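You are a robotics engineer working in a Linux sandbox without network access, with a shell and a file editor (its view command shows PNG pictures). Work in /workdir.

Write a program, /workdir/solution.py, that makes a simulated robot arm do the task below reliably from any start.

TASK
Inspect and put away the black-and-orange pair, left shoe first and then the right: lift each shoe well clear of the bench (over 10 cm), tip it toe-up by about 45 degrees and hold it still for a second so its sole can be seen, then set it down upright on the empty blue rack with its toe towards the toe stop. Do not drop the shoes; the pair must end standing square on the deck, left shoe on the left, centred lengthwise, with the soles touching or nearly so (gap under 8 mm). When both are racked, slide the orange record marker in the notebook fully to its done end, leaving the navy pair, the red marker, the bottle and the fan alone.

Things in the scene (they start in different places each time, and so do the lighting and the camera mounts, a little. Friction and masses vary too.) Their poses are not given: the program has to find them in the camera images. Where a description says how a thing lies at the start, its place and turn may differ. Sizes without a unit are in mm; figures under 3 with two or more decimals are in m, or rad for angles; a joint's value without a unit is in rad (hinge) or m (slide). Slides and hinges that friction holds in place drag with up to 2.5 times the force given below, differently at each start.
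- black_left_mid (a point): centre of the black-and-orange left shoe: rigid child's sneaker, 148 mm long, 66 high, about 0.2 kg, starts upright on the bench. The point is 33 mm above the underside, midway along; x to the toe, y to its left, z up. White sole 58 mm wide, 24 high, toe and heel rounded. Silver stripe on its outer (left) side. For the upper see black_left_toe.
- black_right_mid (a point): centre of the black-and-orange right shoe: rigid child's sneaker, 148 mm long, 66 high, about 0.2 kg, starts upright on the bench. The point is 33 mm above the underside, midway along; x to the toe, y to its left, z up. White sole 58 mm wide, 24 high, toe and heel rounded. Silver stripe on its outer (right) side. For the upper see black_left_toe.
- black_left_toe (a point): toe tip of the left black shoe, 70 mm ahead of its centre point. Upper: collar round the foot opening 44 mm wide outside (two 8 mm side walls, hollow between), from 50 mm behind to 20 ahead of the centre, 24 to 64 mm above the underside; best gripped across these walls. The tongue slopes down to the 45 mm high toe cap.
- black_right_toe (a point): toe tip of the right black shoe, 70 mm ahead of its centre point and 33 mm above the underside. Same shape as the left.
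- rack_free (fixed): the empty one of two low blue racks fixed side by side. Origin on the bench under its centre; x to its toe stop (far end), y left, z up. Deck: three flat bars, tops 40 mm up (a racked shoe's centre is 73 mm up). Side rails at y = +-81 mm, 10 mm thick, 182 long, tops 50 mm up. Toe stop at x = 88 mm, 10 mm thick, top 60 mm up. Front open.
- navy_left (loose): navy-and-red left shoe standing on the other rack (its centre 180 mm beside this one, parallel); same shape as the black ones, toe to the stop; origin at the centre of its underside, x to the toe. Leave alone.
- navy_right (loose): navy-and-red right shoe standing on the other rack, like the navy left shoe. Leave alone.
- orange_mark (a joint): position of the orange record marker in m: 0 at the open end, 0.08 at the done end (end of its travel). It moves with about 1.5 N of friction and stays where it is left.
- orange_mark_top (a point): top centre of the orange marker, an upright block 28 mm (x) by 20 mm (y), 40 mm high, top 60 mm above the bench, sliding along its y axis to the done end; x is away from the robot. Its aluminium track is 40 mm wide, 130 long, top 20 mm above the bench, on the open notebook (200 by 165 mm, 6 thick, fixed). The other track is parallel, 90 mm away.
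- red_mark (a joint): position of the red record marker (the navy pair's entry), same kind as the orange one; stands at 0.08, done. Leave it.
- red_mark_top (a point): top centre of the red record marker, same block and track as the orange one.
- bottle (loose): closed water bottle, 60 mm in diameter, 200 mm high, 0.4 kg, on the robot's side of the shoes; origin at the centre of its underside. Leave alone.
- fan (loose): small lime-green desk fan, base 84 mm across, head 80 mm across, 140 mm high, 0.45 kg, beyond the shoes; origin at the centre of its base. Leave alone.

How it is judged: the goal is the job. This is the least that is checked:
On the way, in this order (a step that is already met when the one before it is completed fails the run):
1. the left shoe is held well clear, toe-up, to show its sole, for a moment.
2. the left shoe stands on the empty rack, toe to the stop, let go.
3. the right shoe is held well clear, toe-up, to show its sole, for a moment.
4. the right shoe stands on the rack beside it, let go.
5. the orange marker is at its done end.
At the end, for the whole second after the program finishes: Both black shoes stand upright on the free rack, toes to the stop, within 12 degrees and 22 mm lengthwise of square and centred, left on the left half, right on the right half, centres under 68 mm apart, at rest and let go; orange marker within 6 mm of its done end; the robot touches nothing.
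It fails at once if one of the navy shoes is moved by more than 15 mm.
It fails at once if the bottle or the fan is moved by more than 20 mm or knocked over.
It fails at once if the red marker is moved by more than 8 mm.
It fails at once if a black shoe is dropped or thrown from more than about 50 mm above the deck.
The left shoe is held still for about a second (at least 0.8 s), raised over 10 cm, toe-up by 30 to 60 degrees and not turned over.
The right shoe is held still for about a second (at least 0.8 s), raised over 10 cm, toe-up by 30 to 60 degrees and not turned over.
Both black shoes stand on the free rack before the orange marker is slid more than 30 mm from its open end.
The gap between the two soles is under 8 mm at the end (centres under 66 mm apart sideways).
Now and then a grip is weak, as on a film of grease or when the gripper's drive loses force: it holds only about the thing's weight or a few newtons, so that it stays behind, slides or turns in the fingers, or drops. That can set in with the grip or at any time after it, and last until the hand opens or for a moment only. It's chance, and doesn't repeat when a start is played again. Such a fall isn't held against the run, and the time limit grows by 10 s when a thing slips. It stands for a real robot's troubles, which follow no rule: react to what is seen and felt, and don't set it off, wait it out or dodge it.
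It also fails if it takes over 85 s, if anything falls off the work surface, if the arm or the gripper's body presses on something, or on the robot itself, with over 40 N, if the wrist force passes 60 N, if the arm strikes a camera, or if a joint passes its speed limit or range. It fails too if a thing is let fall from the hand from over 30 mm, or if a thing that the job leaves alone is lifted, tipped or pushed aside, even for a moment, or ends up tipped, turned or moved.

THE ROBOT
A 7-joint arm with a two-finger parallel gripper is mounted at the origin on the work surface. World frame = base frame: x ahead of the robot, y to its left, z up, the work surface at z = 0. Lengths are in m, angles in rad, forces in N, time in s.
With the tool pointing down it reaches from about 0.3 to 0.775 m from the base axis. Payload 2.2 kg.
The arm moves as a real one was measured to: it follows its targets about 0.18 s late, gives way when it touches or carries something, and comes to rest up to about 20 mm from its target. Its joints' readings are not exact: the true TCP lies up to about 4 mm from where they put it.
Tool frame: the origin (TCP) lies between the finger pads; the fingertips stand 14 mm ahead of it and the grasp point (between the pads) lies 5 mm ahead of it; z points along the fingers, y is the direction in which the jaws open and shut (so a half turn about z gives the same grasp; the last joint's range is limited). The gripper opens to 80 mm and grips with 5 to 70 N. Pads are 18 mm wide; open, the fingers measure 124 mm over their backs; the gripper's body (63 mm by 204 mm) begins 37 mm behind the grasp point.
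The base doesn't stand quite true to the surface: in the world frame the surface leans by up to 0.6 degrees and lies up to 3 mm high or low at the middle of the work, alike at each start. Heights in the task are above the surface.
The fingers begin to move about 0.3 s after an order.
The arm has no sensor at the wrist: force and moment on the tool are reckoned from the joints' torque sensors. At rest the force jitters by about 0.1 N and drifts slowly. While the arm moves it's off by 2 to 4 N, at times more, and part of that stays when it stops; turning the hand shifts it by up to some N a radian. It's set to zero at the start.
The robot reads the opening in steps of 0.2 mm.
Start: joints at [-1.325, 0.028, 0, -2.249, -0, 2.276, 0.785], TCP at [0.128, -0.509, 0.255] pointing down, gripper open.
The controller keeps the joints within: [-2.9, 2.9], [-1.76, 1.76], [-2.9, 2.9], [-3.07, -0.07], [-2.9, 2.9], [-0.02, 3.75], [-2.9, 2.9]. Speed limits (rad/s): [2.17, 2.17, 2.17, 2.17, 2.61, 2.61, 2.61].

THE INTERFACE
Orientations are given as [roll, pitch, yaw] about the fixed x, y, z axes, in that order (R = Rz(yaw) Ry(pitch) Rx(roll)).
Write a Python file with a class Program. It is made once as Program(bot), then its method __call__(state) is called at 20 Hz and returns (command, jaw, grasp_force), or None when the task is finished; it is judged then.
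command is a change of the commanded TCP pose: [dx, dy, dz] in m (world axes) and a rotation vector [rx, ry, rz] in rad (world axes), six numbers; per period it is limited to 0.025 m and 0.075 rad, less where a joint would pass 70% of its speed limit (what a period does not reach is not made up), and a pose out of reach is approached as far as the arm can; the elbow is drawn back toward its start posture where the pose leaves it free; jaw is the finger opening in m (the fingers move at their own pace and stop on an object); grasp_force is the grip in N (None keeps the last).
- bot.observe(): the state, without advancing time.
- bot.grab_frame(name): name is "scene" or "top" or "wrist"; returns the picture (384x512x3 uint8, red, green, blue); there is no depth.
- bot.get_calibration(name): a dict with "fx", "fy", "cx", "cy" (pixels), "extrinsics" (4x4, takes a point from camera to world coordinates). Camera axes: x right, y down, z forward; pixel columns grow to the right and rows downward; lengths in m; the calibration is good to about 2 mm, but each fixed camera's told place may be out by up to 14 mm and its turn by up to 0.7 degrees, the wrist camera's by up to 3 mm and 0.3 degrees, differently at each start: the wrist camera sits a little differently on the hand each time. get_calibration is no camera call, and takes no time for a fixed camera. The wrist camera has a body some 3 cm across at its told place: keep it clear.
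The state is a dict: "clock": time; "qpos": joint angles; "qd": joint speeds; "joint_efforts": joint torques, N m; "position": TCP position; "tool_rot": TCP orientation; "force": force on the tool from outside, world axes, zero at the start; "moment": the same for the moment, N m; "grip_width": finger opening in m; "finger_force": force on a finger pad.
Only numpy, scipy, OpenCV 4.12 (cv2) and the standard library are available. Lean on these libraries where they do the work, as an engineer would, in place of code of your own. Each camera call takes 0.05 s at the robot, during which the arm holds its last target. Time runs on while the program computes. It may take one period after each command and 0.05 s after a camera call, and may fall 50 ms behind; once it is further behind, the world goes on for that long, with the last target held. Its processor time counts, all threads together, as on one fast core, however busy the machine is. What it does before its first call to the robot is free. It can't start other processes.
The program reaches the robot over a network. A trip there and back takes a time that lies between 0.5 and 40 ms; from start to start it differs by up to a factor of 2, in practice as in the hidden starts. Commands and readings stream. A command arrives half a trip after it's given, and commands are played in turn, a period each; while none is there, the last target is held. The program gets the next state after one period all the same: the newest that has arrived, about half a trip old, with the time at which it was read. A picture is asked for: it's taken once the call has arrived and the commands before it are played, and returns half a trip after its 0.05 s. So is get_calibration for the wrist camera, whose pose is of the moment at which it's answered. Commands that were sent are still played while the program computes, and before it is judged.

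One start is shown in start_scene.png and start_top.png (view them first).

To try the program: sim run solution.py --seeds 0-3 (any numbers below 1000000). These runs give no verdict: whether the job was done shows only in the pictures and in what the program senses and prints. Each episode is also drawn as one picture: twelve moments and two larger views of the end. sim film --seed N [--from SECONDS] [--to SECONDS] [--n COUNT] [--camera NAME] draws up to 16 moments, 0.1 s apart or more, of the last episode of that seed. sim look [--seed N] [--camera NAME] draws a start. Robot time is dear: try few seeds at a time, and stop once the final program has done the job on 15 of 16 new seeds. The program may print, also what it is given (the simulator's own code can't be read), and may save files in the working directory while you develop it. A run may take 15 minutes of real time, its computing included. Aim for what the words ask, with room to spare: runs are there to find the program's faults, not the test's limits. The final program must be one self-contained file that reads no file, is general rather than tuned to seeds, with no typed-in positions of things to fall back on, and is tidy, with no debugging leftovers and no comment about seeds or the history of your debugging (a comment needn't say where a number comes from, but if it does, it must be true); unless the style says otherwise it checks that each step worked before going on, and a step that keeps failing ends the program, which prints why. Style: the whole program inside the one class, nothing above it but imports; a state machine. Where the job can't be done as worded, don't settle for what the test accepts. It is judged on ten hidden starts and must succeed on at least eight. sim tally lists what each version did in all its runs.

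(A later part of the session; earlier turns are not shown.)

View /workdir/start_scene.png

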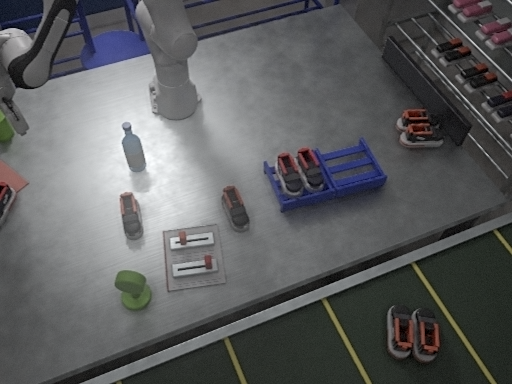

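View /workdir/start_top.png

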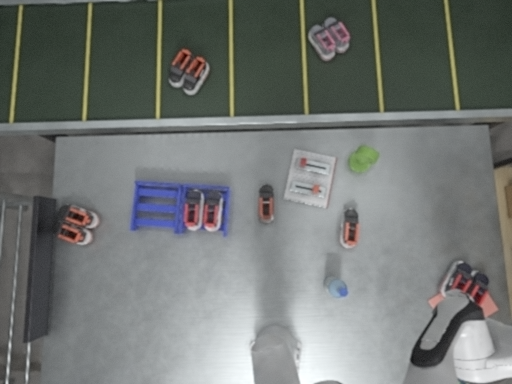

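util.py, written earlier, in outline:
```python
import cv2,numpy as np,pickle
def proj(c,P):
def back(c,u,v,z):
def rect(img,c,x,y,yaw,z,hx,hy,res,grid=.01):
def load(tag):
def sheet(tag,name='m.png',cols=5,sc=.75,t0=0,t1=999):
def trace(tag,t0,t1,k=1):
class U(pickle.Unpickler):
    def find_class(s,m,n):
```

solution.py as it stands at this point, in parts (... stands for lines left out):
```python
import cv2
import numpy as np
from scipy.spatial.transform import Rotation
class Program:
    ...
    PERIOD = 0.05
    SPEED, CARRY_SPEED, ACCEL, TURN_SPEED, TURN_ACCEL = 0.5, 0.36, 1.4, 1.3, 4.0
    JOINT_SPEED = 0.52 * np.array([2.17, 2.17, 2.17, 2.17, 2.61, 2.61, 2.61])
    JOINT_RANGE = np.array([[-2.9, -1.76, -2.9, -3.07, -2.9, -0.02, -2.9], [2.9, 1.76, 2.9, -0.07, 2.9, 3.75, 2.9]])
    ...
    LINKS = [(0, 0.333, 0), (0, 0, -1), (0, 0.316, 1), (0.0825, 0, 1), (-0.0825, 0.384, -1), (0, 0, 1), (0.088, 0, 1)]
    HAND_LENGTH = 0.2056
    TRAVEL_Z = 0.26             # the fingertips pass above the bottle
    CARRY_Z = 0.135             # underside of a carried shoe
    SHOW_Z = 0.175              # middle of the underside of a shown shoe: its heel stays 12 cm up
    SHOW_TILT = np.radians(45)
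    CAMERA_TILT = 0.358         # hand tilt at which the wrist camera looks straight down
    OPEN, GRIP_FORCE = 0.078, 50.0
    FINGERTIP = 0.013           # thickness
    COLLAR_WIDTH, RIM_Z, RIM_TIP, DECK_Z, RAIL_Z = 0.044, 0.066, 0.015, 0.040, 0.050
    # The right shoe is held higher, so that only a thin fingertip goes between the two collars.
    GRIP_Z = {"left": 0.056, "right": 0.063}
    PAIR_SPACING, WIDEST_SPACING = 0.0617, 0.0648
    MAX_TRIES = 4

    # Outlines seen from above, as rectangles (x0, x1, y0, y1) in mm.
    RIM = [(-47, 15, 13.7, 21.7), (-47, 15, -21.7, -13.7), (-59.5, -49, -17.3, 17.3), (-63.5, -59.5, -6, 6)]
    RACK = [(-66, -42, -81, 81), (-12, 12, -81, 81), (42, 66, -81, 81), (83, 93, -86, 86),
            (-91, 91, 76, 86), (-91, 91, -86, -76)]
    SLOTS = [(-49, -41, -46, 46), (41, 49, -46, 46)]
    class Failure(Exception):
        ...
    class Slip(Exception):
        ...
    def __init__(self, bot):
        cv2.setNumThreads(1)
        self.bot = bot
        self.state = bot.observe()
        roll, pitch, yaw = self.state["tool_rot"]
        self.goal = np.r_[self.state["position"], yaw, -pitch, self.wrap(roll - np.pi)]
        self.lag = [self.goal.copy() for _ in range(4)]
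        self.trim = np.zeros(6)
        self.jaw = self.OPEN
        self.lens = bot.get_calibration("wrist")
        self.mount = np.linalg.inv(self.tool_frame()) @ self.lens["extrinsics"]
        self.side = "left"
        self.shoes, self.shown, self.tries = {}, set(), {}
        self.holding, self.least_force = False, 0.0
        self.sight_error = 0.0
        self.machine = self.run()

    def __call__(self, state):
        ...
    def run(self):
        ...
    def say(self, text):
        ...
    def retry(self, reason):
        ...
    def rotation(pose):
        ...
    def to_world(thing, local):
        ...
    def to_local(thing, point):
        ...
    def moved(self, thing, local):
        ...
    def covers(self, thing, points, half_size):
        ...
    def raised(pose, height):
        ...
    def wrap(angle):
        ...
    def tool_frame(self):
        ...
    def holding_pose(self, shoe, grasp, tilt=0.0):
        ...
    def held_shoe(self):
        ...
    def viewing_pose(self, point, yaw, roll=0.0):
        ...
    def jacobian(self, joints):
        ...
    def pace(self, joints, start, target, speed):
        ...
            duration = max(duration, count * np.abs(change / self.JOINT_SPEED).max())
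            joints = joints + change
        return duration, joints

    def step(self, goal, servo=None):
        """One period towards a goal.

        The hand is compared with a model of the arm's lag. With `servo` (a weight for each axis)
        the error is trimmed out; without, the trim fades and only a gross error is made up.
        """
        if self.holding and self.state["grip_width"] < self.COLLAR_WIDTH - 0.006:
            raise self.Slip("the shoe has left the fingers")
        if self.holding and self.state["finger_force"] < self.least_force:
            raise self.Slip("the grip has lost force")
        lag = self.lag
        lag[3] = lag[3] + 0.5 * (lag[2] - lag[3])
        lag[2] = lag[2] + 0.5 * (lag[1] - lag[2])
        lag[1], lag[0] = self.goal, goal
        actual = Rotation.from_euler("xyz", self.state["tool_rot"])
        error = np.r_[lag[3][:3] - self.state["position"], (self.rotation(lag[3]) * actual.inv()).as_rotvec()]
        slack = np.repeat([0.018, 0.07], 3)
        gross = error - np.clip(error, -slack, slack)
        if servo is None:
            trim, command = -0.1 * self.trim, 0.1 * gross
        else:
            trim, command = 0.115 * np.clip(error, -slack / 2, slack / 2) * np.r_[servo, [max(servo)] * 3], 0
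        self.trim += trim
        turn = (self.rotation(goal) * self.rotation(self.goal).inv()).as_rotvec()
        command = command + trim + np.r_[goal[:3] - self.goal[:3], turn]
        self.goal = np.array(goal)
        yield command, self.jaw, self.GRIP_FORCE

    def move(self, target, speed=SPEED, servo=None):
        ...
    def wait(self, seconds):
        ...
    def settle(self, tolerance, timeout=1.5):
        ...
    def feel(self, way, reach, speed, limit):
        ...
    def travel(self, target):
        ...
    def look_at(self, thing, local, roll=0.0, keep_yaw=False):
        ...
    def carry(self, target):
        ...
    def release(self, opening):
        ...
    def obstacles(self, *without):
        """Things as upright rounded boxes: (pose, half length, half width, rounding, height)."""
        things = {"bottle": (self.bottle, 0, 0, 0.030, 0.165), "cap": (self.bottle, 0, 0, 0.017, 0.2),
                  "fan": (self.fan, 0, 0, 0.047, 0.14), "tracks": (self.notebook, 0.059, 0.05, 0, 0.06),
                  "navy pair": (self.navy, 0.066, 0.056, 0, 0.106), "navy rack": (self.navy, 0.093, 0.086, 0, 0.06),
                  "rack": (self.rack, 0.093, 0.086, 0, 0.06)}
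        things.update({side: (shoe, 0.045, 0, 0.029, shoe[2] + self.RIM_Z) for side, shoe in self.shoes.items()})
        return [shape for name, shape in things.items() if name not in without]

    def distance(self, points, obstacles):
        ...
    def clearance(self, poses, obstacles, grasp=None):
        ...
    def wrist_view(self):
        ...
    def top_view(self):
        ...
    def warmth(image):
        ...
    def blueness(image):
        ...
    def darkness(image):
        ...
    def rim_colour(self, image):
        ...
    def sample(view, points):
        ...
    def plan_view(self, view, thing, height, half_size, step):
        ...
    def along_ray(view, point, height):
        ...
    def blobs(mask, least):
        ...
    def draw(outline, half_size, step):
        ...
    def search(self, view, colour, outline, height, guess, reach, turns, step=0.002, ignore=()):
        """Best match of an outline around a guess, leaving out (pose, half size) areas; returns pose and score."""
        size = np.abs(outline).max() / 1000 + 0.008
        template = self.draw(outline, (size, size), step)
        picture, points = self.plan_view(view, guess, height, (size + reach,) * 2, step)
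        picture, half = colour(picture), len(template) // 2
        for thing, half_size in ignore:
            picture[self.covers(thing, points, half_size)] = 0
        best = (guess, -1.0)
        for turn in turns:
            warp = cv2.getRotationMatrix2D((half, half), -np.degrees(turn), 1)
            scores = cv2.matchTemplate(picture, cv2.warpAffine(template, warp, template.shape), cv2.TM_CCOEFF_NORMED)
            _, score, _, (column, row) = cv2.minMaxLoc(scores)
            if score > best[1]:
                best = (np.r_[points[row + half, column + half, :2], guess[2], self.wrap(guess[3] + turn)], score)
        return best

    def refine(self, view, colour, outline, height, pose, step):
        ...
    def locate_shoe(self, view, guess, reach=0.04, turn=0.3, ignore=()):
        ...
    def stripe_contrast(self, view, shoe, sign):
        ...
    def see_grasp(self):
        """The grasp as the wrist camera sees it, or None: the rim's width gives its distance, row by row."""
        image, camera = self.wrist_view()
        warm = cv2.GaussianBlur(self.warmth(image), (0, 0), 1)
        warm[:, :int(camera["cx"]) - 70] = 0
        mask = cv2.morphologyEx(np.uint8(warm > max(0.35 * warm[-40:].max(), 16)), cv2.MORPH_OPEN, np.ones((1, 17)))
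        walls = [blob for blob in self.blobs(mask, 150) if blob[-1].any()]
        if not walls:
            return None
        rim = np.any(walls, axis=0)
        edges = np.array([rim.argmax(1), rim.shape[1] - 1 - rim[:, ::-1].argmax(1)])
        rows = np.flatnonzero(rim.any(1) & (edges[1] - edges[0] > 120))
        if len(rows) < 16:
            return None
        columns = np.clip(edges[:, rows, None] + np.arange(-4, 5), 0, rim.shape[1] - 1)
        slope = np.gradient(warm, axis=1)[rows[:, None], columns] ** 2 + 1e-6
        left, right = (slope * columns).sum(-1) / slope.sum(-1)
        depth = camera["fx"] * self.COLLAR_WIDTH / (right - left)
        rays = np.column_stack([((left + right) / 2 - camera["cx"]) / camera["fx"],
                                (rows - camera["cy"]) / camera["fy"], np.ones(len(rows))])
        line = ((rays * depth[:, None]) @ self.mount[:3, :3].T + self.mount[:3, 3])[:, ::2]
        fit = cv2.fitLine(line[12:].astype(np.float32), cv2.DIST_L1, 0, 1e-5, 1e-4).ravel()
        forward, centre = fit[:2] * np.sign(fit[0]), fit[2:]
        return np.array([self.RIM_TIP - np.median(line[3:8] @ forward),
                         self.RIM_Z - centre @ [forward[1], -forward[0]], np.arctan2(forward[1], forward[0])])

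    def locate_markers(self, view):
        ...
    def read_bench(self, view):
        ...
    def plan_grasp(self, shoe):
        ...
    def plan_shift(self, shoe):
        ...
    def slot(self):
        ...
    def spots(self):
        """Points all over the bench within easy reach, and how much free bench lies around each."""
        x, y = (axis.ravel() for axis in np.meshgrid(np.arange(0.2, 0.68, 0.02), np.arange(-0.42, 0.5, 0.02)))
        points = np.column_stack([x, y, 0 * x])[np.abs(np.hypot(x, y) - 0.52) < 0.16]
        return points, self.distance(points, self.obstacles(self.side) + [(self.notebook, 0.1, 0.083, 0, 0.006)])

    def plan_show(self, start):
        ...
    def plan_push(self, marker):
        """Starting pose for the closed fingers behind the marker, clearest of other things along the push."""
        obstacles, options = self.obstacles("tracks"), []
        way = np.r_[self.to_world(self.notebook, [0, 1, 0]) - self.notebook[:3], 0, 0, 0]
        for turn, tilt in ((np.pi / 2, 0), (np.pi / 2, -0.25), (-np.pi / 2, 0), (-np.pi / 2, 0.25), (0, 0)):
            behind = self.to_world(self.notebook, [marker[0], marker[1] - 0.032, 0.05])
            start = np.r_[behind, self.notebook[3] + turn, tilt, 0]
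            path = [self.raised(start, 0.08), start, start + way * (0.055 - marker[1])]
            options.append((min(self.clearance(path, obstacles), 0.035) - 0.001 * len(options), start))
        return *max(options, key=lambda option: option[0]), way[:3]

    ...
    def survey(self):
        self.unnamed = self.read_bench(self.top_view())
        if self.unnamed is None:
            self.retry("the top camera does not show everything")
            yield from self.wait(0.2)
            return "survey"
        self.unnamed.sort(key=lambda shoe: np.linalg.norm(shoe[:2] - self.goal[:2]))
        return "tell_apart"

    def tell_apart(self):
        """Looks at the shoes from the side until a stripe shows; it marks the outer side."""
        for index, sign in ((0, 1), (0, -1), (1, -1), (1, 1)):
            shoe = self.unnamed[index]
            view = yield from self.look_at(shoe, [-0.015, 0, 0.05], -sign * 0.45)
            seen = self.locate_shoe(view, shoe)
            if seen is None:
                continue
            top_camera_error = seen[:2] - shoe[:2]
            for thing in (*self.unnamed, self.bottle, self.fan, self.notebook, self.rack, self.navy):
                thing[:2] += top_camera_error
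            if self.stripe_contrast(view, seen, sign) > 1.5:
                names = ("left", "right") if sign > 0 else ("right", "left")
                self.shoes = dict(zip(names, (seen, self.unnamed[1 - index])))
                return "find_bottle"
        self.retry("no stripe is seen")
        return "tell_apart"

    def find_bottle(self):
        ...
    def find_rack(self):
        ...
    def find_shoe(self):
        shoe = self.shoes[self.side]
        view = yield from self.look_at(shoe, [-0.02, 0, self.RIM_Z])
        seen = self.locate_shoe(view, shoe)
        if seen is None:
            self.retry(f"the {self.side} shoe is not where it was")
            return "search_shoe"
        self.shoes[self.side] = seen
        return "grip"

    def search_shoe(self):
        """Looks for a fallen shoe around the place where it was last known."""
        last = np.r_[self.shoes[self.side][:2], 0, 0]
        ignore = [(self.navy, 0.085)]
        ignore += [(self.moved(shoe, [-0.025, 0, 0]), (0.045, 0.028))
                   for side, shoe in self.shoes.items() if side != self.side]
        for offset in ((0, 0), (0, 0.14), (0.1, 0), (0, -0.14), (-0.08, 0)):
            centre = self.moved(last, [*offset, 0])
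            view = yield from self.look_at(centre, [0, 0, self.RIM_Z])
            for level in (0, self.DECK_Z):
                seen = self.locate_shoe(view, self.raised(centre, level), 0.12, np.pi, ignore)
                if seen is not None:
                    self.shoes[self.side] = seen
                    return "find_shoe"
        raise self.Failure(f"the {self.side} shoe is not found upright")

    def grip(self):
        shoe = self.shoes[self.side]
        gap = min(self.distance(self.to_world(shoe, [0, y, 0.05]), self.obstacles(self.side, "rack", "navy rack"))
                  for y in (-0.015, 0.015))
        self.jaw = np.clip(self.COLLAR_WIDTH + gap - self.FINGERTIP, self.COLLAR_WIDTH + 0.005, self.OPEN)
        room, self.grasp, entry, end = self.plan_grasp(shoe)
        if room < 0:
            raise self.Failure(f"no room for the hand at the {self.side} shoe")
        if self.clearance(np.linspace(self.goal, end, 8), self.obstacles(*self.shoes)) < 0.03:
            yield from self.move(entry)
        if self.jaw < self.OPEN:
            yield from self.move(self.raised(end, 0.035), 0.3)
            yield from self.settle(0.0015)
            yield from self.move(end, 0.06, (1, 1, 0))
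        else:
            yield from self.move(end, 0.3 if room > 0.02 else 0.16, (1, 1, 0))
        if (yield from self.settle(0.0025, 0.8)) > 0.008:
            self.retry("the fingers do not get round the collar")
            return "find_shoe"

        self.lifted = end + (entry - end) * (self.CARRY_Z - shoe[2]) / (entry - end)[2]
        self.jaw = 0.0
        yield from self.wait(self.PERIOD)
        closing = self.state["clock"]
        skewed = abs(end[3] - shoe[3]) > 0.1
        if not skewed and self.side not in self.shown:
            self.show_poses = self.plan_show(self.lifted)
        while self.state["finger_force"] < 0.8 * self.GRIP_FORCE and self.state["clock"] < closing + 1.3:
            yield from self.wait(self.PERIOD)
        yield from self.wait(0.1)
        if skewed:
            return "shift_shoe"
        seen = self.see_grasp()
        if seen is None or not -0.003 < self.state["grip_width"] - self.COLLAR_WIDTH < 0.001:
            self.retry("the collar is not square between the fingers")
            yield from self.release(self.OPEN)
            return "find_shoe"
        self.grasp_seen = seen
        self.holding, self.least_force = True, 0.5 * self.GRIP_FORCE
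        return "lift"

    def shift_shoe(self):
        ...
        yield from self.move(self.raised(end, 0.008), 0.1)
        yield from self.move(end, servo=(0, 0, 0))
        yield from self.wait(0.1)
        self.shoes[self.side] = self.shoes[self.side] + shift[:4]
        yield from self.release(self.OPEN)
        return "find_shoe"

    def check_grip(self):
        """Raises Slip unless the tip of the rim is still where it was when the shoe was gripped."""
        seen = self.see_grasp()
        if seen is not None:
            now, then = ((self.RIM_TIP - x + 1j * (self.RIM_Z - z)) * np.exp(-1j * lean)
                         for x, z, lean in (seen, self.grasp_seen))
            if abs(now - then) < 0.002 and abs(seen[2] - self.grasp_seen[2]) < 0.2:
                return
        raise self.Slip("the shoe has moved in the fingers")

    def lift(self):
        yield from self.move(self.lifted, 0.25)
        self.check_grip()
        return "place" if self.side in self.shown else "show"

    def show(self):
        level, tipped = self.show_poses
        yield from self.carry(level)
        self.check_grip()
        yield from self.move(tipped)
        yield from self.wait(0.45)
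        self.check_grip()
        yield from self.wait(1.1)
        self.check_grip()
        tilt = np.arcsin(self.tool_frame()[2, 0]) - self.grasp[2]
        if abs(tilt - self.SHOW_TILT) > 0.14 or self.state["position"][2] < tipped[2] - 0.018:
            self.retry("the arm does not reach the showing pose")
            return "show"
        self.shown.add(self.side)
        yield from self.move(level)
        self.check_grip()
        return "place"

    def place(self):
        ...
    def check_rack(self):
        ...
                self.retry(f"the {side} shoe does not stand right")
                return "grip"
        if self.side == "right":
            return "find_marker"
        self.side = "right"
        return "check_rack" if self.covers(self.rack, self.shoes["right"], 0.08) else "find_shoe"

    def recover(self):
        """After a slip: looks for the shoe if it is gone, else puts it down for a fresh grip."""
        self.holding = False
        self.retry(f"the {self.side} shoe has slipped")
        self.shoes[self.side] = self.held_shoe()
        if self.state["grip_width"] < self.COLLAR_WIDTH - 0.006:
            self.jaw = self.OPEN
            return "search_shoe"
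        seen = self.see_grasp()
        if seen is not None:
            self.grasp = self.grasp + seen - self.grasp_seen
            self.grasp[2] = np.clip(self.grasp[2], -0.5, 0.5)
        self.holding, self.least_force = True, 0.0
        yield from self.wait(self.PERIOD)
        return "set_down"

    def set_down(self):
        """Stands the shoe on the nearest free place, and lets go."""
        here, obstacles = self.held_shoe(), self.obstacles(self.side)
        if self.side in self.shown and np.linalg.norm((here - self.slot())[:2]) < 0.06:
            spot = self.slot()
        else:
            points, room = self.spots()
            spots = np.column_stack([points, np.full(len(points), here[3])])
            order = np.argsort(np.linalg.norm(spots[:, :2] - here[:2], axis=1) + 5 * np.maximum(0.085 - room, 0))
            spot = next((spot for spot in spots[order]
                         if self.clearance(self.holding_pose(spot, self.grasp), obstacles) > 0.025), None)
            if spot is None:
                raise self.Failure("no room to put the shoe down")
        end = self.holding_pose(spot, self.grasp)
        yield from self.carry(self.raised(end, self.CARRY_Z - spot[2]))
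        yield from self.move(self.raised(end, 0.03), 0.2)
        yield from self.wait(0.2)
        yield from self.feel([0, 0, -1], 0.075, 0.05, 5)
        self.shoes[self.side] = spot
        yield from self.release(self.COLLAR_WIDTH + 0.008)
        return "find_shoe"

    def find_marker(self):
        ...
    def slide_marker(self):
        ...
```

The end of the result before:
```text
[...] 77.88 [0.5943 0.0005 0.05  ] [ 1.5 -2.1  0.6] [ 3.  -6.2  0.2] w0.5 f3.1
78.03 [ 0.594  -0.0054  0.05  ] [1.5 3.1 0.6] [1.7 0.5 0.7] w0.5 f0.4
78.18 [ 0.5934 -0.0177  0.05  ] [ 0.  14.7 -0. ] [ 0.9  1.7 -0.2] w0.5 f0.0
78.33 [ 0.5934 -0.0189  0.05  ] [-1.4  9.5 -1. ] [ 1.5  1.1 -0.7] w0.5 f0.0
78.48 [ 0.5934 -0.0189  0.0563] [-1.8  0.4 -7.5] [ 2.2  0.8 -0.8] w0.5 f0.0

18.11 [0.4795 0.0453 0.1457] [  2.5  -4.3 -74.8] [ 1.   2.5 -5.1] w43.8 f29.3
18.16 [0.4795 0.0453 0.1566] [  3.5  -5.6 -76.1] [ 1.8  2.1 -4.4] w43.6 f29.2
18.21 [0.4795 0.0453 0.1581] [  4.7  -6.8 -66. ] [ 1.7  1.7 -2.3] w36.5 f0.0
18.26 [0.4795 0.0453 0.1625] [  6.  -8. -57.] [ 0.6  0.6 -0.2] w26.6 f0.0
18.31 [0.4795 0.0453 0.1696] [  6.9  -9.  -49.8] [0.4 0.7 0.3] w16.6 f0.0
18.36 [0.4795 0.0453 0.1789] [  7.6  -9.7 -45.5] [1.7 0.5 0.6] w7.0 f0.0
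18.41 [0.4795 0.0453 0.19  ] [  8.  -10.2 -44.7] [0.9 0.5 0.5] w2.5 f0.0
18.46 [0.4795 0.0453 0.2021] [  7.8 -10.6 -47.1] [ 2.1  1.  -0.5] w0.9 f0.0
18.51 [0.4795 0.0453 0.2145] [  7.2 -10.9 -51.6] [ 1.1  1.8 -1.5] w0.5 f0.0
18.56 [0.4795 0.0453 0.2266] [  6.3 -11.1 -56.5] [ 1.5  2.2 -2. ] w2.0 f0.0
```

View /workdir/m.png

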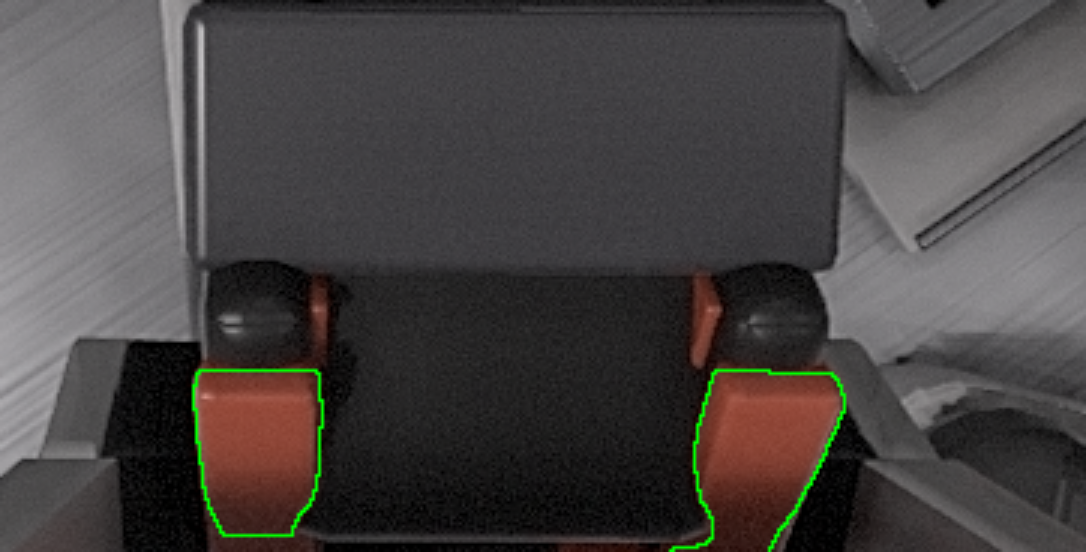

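```bash
cd /workdir; cat > t9.py <<'E'
from util import *
from scipy.optimize import least_squares
from scipy.signal import lfilter
for T in('16867_138','17093_484','17093_977'):
    S=[r for r in load(T) if r[0]=='st' and r[3] is not None]
    t=np.array([r[1]['clock'] for r in S]);p=np.array([r[1]['position'] for r in S]);c=p[0]+np.cumsum([r[3][0][:3] for r in S],0)
    dt=np.diff(t,prepend=0);ok=np.convolve(dt>.06,np.ones(10))[:len(t)]==0
    def model(x,c):
        u=c-c[0];d=x[0];i=int(d);f=d-i
        u=lfilter(np.r_[np.zeros(i),1-f,f],[1],u,axis=0)
        return lfilter([1+x[1]+x[2]],[1,x[1],x[2]],u,axis=0)
    def res(x):
        e=model(x,c)-(p-p[0]);return (e[6:]-e[:-6])[ok[6:]&ok[:-6]].ravel()
    o=least_squares(res,[2.5,-1,.25],bounds=([0,-2,0],[6,0,1]),loss='soft_l1',f_scale=.002)
    print(T,o.x,np.roots([1,*o.x[1:]]),np.std(o.fun),np.std(res([3,-1,.25])),'final offset',c[-1]-p[-1])
    e=model(o.x,c)-(p-p[0]);v=np.gradient(model(o.x,c),axis=0)/.05
    for k in range(3):print([ (lo,round(1e3*np.mean((e[:,k]*np.sign(v[:,k]))[ok&(abs(v[:,k])>lo)&(abs(v[:,k])<2*lo)]),1).item()) for lo in(.005,.01,.02,.05,.1,.2)])
E
python3 t9.py
```

```text
16867_138 [ 3.4956 -1.4419  0.6057] [0.721+0.293j 0.721-0.293j] 0.0034042650395187854 0.003793959831485207 final offset [-0.0053  0.0008  0.0066]
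[(0.005, -0.3), (0.01, 2.2), (0.02, 3.7), (0.05, 8.4), (0.1, 4.3), (0.2, -2.4)]
[(0.005, 1.4), (0.01, 2.3), (0.02, 0.0), (0.05, 3.9), (0.1, -0.6), (0.2, -2.2)]
[(0.005, -0.5), (0.01, -3.9), (0.02, -0.8), (0.05, -0.3), (0.1, 1.5), (0.2, 7.5)]
17093_484 [ 3.4341 -1.4803  0.6349] [0.7402+0.295j 0.7402-0.295j] 0.003760877733928992 0.004430071166189604 final offset [0.0049 0.0018 0.0053]
[(0.005, 2.1), (0.01, 1.5), (0.02, 1.9), (0.05, 6.9), (0.1, 3.6), (0.2, -10.3)]
[(0.005, 0.7), (0.01, 1.7), (0.02, 0.4), (0.05, 1.7), (0.1, 0.7), (0.2, -1.0)]
[(0.005, -2.7), (0.01, 0.7), (0.02, -1.1), (0.05, -0.1), (0.1, 1.3), (0.2, 6.0)]
17093_977 [ 3.2172 -1.5053  0.6457] [0.7526+0.2815j 0.7526-0.2815j] 0.003486183148024473 0.00400443346913904 final offset [0.0089 0.02   0.0061]
[(0.005, 0.4), (0.01, 2.8), (0.02, 4.6), (0.05, 2.3), (0.1, 8.3), (0.2, -12.1)]
[(0.005, 4.4), (0.01, 4.1), (0.02, -4.0), (0.05, 5.1), (0.1, 3.3), (0.2, 4.3)]
[(0.005, -0.5), (0.01, 0.5), (0.02, -2.8), (0.05, -1.6), (0.1, 0.9), (0.2, 9.1)]
```

```bash
cd /workdir; python3 - <<'E'
exec(open('ed.py').read())
rep('''        self.lag = [self.goal.copy() for _ in range(4)]
        self.trim = np.zeros(6)
''','''        self.trim, self.corrections = np.zeros(6), np.zeros(6)
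        self.sent = [np.r_[self.goal, self.corrections]] * 5
        self.expected = self.sent[:2]
''')
between('''        The hand is compared with''','''    def move(''','''        The hand is compared with a model of the arm's lag, allowing for corrections still under way.
        With `servo` (a weight for each axis) the error is trimmed out; without, the trim fades and
        only a gross error is made up.
        """
        if self.holding and self.state["grip_width"] < self.COLLAR_WIDTH - 0.006:
            raise self.Slip("the shoe has left the fingers")
        if self.holding and self.state["finger_force"] < self.least_force:
            raise self.Slip("the grip has lost force")
        self.sent = self.sent[1:] + [np.r_[goal, self.corrections]]
        older, old = self.expected
        self.expected = [old, 1.48 * old - 0.63 * older + 0.06 * self.sent[0] + 0.09 * self.sent[1]]
        pose, arrived = self.expected[1].reshape(2, 6)
        actual = Rotation.from_euler("xyz", self.state["tool_rot"])
        error = np.r_[pose[:3] - self.state["position"], (self.rotation(pose) * actual.inv()).as_rotvec()]
        error -= self.corrections - arrived
        slack = np.repeat([0.018, 0.07], 3)
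        if servo is None:
            trim, gross = -0.1 * self.trim, 0.15 * (error - np.clip(error, -slack, slack))
        else:
            trim, gross = 0.22 * np.clip(error, -slack / 2, slack / 2) * np.r_[servo, [max(servo)] * 3], 0
        self.trim = np.clip(self.trim + trim, -slack / 2, slack / 2)
        self.corrections = self.corrections + trim + gross
        turn = (self.rotation(goal) * self.rotation(self.goal).inv()).as_rotvec()
        command = np.r_[goal[:3] - self.goal[:3], turn] + trim + gross
        self.goal = np.array(goal)
        yield command, self.jaw, self.GRIP_FORCE

''')
rep('''        mask = cv2.morphologyEx(np.uint8(warm > max(0.35 * warm[-40:].max(), 16)), cv2.MORPH_OPEN, np.ones((1, 17)))
        walls = [blob for blob in self.blobs(mask, 150) if blob[-1].any()]
''','''        orange = warm > 0.25 * cv2.GaussianBlur(image[..., 0], (0, 0), 1) + 3
        mask = cv2.morphologyEx(np.uint8(orange), cv2.MORPH_OPEN, np.ones((1, 17)))
        walls = [blob for blob in self.blobs(mask, 150) if blob[-20:].any()]
''')
rep('''                  "rack": (self.rack, 0.093, 0.086, 0, 0.06)}''','''                  "rack": (self.rack, 0.093, 0.086, 0, 0.06), "notebook": (self.notebook, 0.1, 0.083, 0, 0.006)}''')
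rep("self.obstacles(self.side) + [(self.notebook, 0.1, 0.083, 0, 0.006)])","self.obstacles(self.side))")
rep("self.clearance(self.holding_pose(spot, self.grasp), obstacles) > 0.025), None)","self.clearance(self.holding_pose(spot, self.grasp), obstacles, self.grasp) > 0.025), None)")
rep('''        obstacles, options = self.obstacles("tracks"), []''','''        obstacles, options = self.obstacles("tracks", "notebook"), []''')
rep('''((np.pi / 2, 0), (np.pi / 2, -0.25), (-np.pi / 2, 0), (-np.pi / 2, 0.25), (0, 0)):
            behind = self.to_world(self.notebook, [marker[0], marker[1] - 0.032, 0.05])''',
'''((0, 0), (0, -0.28), (np.pi / 2, 0), (np.pi / 2, -0.25), (-np.pi / 2, 0), (-np.pi / 2, 0.25)):
            behind = self.to_world(self.notebook, [marker[0], marker[1] - 0.034, 0.052])''')
rep("self.unnamed.sort(key=lambda shoe: np.linalg.norm(shoe[:2] - self.goal[:2]))","self.unnamed.sort(key=lambda shoe: shoe[1])")
rep("((0, 1), (0, -1), (1, -1), (1, 1))","((0, 1), (1, 1), (1, -1), (0, -1))")
rep('''        if self.clearance(np.linspace(self.goal, end, 8), self.obstacles(*self.shoes)) < 0.03:
''','''        in_line = abs(self.to_local(end[:4], self.goal)[1]) < 0.025 and abs(end[3] - self.goal[3]) < 0.3
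        if not in_line or self.clearance(np.linspace(self.goal, end, 8), self.obstacles(*self.shoes)) < 0.03:
''')
rep("self.settle(0.0025, 0.8)) > 0.008","self.settle(0.003, 1.3)) > 0.008")
rep('''            view = yield from self.look_at(centre, [0, 0, self.RIM_Z])
''','''            view = yield from self.look_at(centre, [0, 0, self.RIM_Z], keep_yaw=True)
''')
rep('''                    self.shoes[self.side] = seen
                    return "find_shoe"
''','''                    middle = np.arctan2(seen[1], seen[0]) + 0.785     # of the last joint's range
                    self.shoes[self.side] = np.r_[seen[:3], middle + self.wrap(seen[3] - middle)]
                    return "grip" if np.linalg.norm((seen - centre)[:2]) < 0.06 else "find_shoe"
''')
rep("guess[2], self.wrap(guess[3] + turn)], score)","guess[2], guess[3] + turn], score)")
between("    def check_grip","    def lift",'''    def grip_unchanged(self, seen):
        """Whether the tip of the rim is still where it was when the shoe was gripped."""
        if seen is None:
            return False
        now, then = ((self.RIM_TIP - x + 1j * (self.RIM_Z - z)) * np.exp(-1j * lean)
                     for x, z, lean in (seen, self.grasp_seen))
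        return abs(now - then) < 0.0022 and abs(seen[2] - self.grasp_seen[2]) < 0.2

    def check_grip(self):
        if not self.grip_unchanged(self.see_grasp()):
            raise self.Slip("the shoe has moved in the fingers")

''')
between("    def recover","    def set_down",'''    def recover(self):
        """After a slip: looks for the shoe if it is gone, and puts it down unless the grip is sound again."""
        self.holding = False
        self.retry(f"the {self.side} shoe has slipped")
        self.shoes[self.side] = self.held_shoe()
        seen = self.see_grasp()
        if self.state["grip_width"] < self.COLLAR_WIDTH - 0.006:
            self.jaw = self.OPEN
            return "search_shoe"
        self.holding = True
        if self.grip_unchanged(seen) and self.state["finger_force"] > 0.8 * self.GRIP_FORCE:
            return "lift" if self.goal[2] < self.lifted[2] - 0.01 else self.after_lift()
        if seen is not None:
            self.grasp = self.grasp + seen - self.grasp_seen
            self.grasp[2] = np.clip(self.grasp[2], -0.5, 0.5)
        self.least_force = 0.0
        return "set_down"

''')
rep('''        self.check_grip()
        return "place" if self.side in self.shown else "show"
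''','''        self.check_grip()
        return self.after_lift()

    def after_lift(self):
        return "place" if self.side in self.shown else "show"
''')
rep("MAX_TRIES = 4","MAX_TRIES = 5")
save()
E
cat > t10.py <<'E'
from util import *
import glob
from solution import Program
P=Program.__new__(Program);P.mount=np.load('mount.npy')
for T in('16867_138','17093_484','17093_977','17093_816'):
    o=[]
    for w in load(T):
        if w[0]=='wrist' and .04<w[1]['grip_width']<.046:
            P.wrist_view=lambda:(w[2].astype('f4'),w[3]);g=P.see_grasp()
            if g is None:o.append('None');continue
            x,z,l=g;t=(P.RIM_TIP-x+1j*(P.RIM_Z-z))*np.exp(-1j*l)*1e3;o.append(f"({t.real:.1f},{t.imag:.1f},{l:.2f})")
    print(*o)
E
python3 t10.py; cat solution.py wrap.txt > dev.py; sim run dev.py --seeds 39,36,20,31 2>&1 | grep -v "grasp \[.*w 0.043. f 50"
```

```text
(20.6,8.7,-0.02) (20.7,8.7,-0.02) (20.6,8.7,-0.02) (20.6,8.5,-0.00) (20.6,8.5,0.00) (20.7,8.6,-0.01) (20.8,8.7,-0.01)
(27.1,13.9,-0.01) (27.1,13.9,-0.01) (27.1,13.9,-0.01) (27.2,13.8,-0.00) (27.2,13.9,-0.01) (27.1,13.8,-0.01) (27.2,13.9,-0.02) (21.5,1.9,-0.05) (21.5,1.8,-0.05) (21.5,1.6,-0.04) (21.5,1.7,-0.05) (21.5,1.6,-0.05) (21.4,1.5,-0.04) (21.6,1.7,-0.04)
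(9.1,7.7,-0.01) (6.9,9.1,0.01) (6.9,9.1,0.02) (6.8,9.0,-0.06) (6.9,9.2,-0.02) (7.0,9.1,0.01) (7.0,8.9,-0.01) (6.9,9.1,0.02) (23.3,4.9,-0.01) (23.3,4.9,-0.01) (23.4,4.8,-0.01) (23.3,4.6,0.01) (23.3,4.6,0.01) (23.4,4.8,-0.01) (23.4,5.0,-0.02)
(20.7,17.0,-0.29) (21.7,15.7,-0.28) (21.8,15.4,-0.27) (21.8,14.8,-0.26) (21.8,14.8,-0.26) (16.4,9.9,-0.07) (16.3,9.6,-0.04) (16.2,9.7,-0.05) (16.5,10.1,-0.04) (16.5,10.1,-0.04) (16.3,9.6,-0.05) (16.3,9.7,-0.05) (20.8,3.3,-0.06) (20.7,3.1,-0.05) (20.7,1.2,0.05) (27.6,-1.6,0.16) (27.6,-0.5,0.04) (16.6,4.6,-1.06) (27.8,-1.3,0.10) (27.8,-1.2,0.09) (27.6,-0.5,0.03) (27.6,-0.4,0.03)
seed 39: ran (66.77 s, 0.2 s of it while the program computed)
  peaks (forces smoothed over 0.04 s; joint_speed as a share of its limit): {'wrist_N': 8.9, 'joint_speed': 0.54}
  printed:
    TAG 17424_788
      0.0 s  survey
      0.0 s  tell_apart
      2.3 s     shoe [ 0.5031 -0.397   0.0011 -0.9396]
      2.3 s     stripe 1 1.90
      2.3 s  find_bottle
      4.0 s  find_rack
      6.1 s  find_shoe
      8.4 s     shoe [ 0.501  -0.3921 -0.0018 -0.9279]
      8.4 s  grip
      8.4 s     plan room 0.053 [-0.008  0.056  0.   ] skew 0.00 jaw 0.078 rack [ 0.5168  0.2535  0.0003 -0.0595]
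     11.8 s  lift
     12.7 s  show
     18.4 s  place
     24.3 s     release at [0.001  0.0314 0.0389] err [0.9846 0.5097 0.0243]
     25.6 s  check_rack
     26.9 s     shoe [ 0.5202  0.2839  0.0384 -0.0536] in rack [0.0016 0.0306 0.0381] 0.006
     26.9 s  find_shoe
     28.6 s     shoe [ 0.4077 -0.1395 -0.0023 -0.3772]
     28.6 s  grip
     28.6 s     plan room 0.015 [-0.016  0.063  0.   ] skew -0.58 jaw 0.078 rack [ 0.5168  0.2535  0.0003 -0.0595]
     33.4 s  shift_shoe
     33.4 s  the right shoe stands too close to something
     34.5 s     release at [-0.0751 -0.3666 -0.0002] err [-4.4113 -0.2979  2.3955]
     35.9 s  find_shoe
     37.3 s     shoe [ 0.4199 -0.1048 -0.0024 -0.4987]
     37.3 s  grip
     37.3 s     plan room 0.022 [-0.008  0.063  0.   ] skew 0.00 jaw 0.078 rack [ 0.5168  0.2535  0.0003 -0.0595]
     41.0 s  lift
     41.9 s  show
     48.2 s  place
     54.2 s     release at [ 0.0007 -0.0302  0.037 ] err [0.7258 0.0415 0.0745]
     55.4 s  check_rack
     56.6 s     shoe [ 0.5203  0.2839  0.0383 -0.054 ] in rack [0.0016 0.0306 0.038 ] 0.005
     56.6 s     shoe [ 0.5123  0.2229  0.038  -0.0532] in rack [-0.0027 -0.0308  0.0377] 0.006
     56.6 s  find_marker
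     58.6 s     markers [-0.0472 -0.0315  0.0472  0.04  ]
     58.6 s  slide_marker
     58.6 s     push (0.035, array([ 0.5879, -0.1565,  0.052 , -0.1779,  0.    ,  0.    ]))
     63.4 s  find_marker
     65.5 s     markers [-0.0469  0.0399  0.0469  0.04  ]
     65.5 s  job done
seed 36: ran (67.02 s, 0.22 s of it while the program computed)
  peaks (forces smoothed over 0.04 s; joint_speed as a share of its limit): {'wrist_N': 9.42, 'joint_speed': 0.66}
  printed:
    TAG 17424_137
      0.0 s  survey
      0.0 s  tell_apart
      3.2 s     shoe [ 0.5717 -0.2496 -0.0024  0.6298]
      3.2 s     stripe 1 2.50
      3.2 s  find_bottle
      4.6 s  find_rack
      7.1 s  find_shoe
     10.9 s     shoe [ 0.5668 -0.2537 -0.0046  0.6246]
     10.9 s  grip
     10.9 s     plan room 0.013 [-0.016  0.056  0.   ] skew 0.00 jaw 0.078 rack [ 0.5709  0.2274 -0.0002 -0.041 ]
     14.8 s  lift
     15.7 s  show
     20.3 s  place
     26.4 s     release at [0.0013 0.0319 0.0373] err [ 1.3224  1.0182 -0.1417]
     27.7 s  check_rack
     28.9 s     shoe [ 0.5798  0.2586  0.0377 -0.0531] in rack [0.0077 0.0315 0.0379] -0.012
     28.9 s  find_shoe
     30.5 s     shoe [ 0.4185 -0.1018 -0.0044 -0.3999]
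     30.5 s  grip
     30.5 s     plan room 0.026 [-0.008  0.063  0.   ] skew 0.58 jaw 0.078 rack [ 0.5709  0.2274 -0.0002 -0.041 ]
     34.5 s  shift_shoe
     34.5 s  the right shoe stands too close to something
     35.5 s     release at [-0.1067 -0.308   0.0011] err [-6.3798 -1.1697  5.3248]
     37.0 s  find_shoe
     38.4 s     shoe [ 0.4508 -0.0802 -0.0037  0.1964]
     38.4 s  grip
     38.4 s     plan room 0.034 [-0.008  0.063  0.   ] skew 0.00 jaw 0.078 rack [ 0.5709  0.2274 -0.0002 -0.041 ]
     42.4 s  lift
     43.4 s  show
     48.8 s  place
     55.1 s     release at [ 0.0014 -0.0292  0.0368] err [1.4412 0.5037 0.0304]
     56.3 s  check_rack
     57.5 s     shoe [ 0.58    0.2589  0.0374 -0.0548] in rack [0.0078 0.0318 0.0377] -0.014
     57.5 s     shoe [ 0.5707  0.1979  0.0369 -0.0454] in rack [ 0.0011 -0.0295  0.0372] -0.004
     57.5 s  find_marker
     59.1 s     markers [-0.0467 -0.0257  0.0467  0.04  ]
     59.1 s  slide_marker
     59.1 s     push (0.035, array([ 0.6348, -0.1027,  0.052 , -0.0055,  0.    ,  0.    ]))
     63.6 s  find_marker
     65.7 s     markers [-0.0465  0.0403  0.0465  0.04  ]
     65.7 s  job done
seed 20: ran (66.53 s, 0.22 s of it while the program computed)
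  peaks (forces smoothed over 0.04 s; joint_speed as a share of its limit): {'wrist_N': 13.31, 'joint_speed': 0.57}
  printed:
    TAG 17424_443
      0.0 s  survey
      0.0 s  tell_apart
      2.6 s     shoe [ 0.5939 -0.2441  0.0014 -0.7185]
      2.6 s     stripe 1 0.96
      3.8 s     shoe [ 0.4381 -0.1925 -0.0018 -1.096 ]
      3.8 s     stripe 1 2.41
      3.8 s  find_bottle
      5.4 s  find_rack
      7.8 s  find_shoe
      9.9 s     shoe [ 0.435  -0.1894 -0.0009 -1.0845]
      9.9 s  grip
      9.9 s     plan room 0.017 [-0.008  0.056  0.   ] skew 0.00 jaw 0.078 rack [ 0.4786  0.3718 -0.0005 -0.02  ]
     13.6 s  lift
     14.6 s  show
     21.4 s  place
     28.3 s     release at [0.0012 0.0319 0.0404] err [1.1788 1.0446 0.0364]
     29.6 s  check_rack
     30.8 s     shoe [ 0.4808  0.4042  0.0404 -0.0142] in rack [0.0016 0.0325 0.0409] 0.006
     30.8 s  find_shoe
     33.2 s     shoe [ 0.5898 -0.2401  0.0003 -0.7023]
     33.2 s  grip
     33.2 s     plan room 0.021 [-0.008  0.063  0.16 ] skew 0.00 jaw 0.078 rack [ 0.4786  0.3718 -0.0005 -0.02  ]
     36.9 s  lift
     37.8 s  show
     44.6 s  place
     53.9 s     release at [ 0.0027 -0.0279  0.0398] err [2.7826 1.8474 0.0077]
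     55.1 s  check_rack
     56.1 s     shoe [ 0.4807  0.4044  0.0399 -0.0129] in rack [0.0015 0.0326 0.0404] 0.007
     56.1 s     shoe [ 0.4769  0.3437  0.0394 -0.0332] in rack [-0.0012 -0.0281  0.0399] -0.013
     56.1 s  find_marker
     58.1 s     markers [-0.047 -0.029  0.047  0.04 ]
     58.1 s  slide_marker
     58.1 s     push (0.035, array([ 0.5561, -0.1148,  0.052 , -0.078 ,  0.    ,  0.    ]))
     63.1 s  find_marker
     65.2 s     markers [-0.0469  0.0397  0.0469  0.04  ]
     65.2 s  job done
seed 31: stopped at 23.77 s: the program stopped with an error, or used up its computing time (23.77 s, 0.23 s of it while the program computed)
  peaks (forces smoothed over 0.04 s; joint_speed as a share of its limit): {'wrist_N': 2.9, 'joint_speed': 0.64}
  printed:
    Traceback (most recent call last):
    ValueError: could not convert string to float: 's'
    TAG 17424_310
      0.0 s  survey
      0.0 s  tell_apart
      3.1 s     shoe [ 0.4591 -0.2842  0.0003  0.5525]
      3.1 s     stripe 1 1.87
      3.1 s  find_bottle
      4.5 s  find_rack
      7.2 s  find_shoe
     11.1 s     shoe [ 0.454  -0.2898 -0.0032  0.5482]
     11.1 s  grip
     11.1 s     plan room 0.011 [0.    0.056 0.   ] skew 0.00 jaw 0.078 rack [ 0.588   0.242  -0.0002 -0.0355]
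     15.1 s  lift
     16.1 s  show
     20.7 s  place
     23.7 s     grasp None w 0.0438 f 50
     23.7 s  the shoe has moved in the fingers
     23.7 s  recover
     23.7 s  the left shoe has slipped
     23.8 s     grasp None w 0.0438 f 50
seed 20 drawn, picture: /workdir/pics/film_12_20.png
seed 31 drawn, picture: /workdir/pics/film_12_31.png
seed 36 drawn, picture: /workdir/pics/film_12_36.png
seed 39 drawn, picture: /workdir/pics/film_12_39.png
4 run
```

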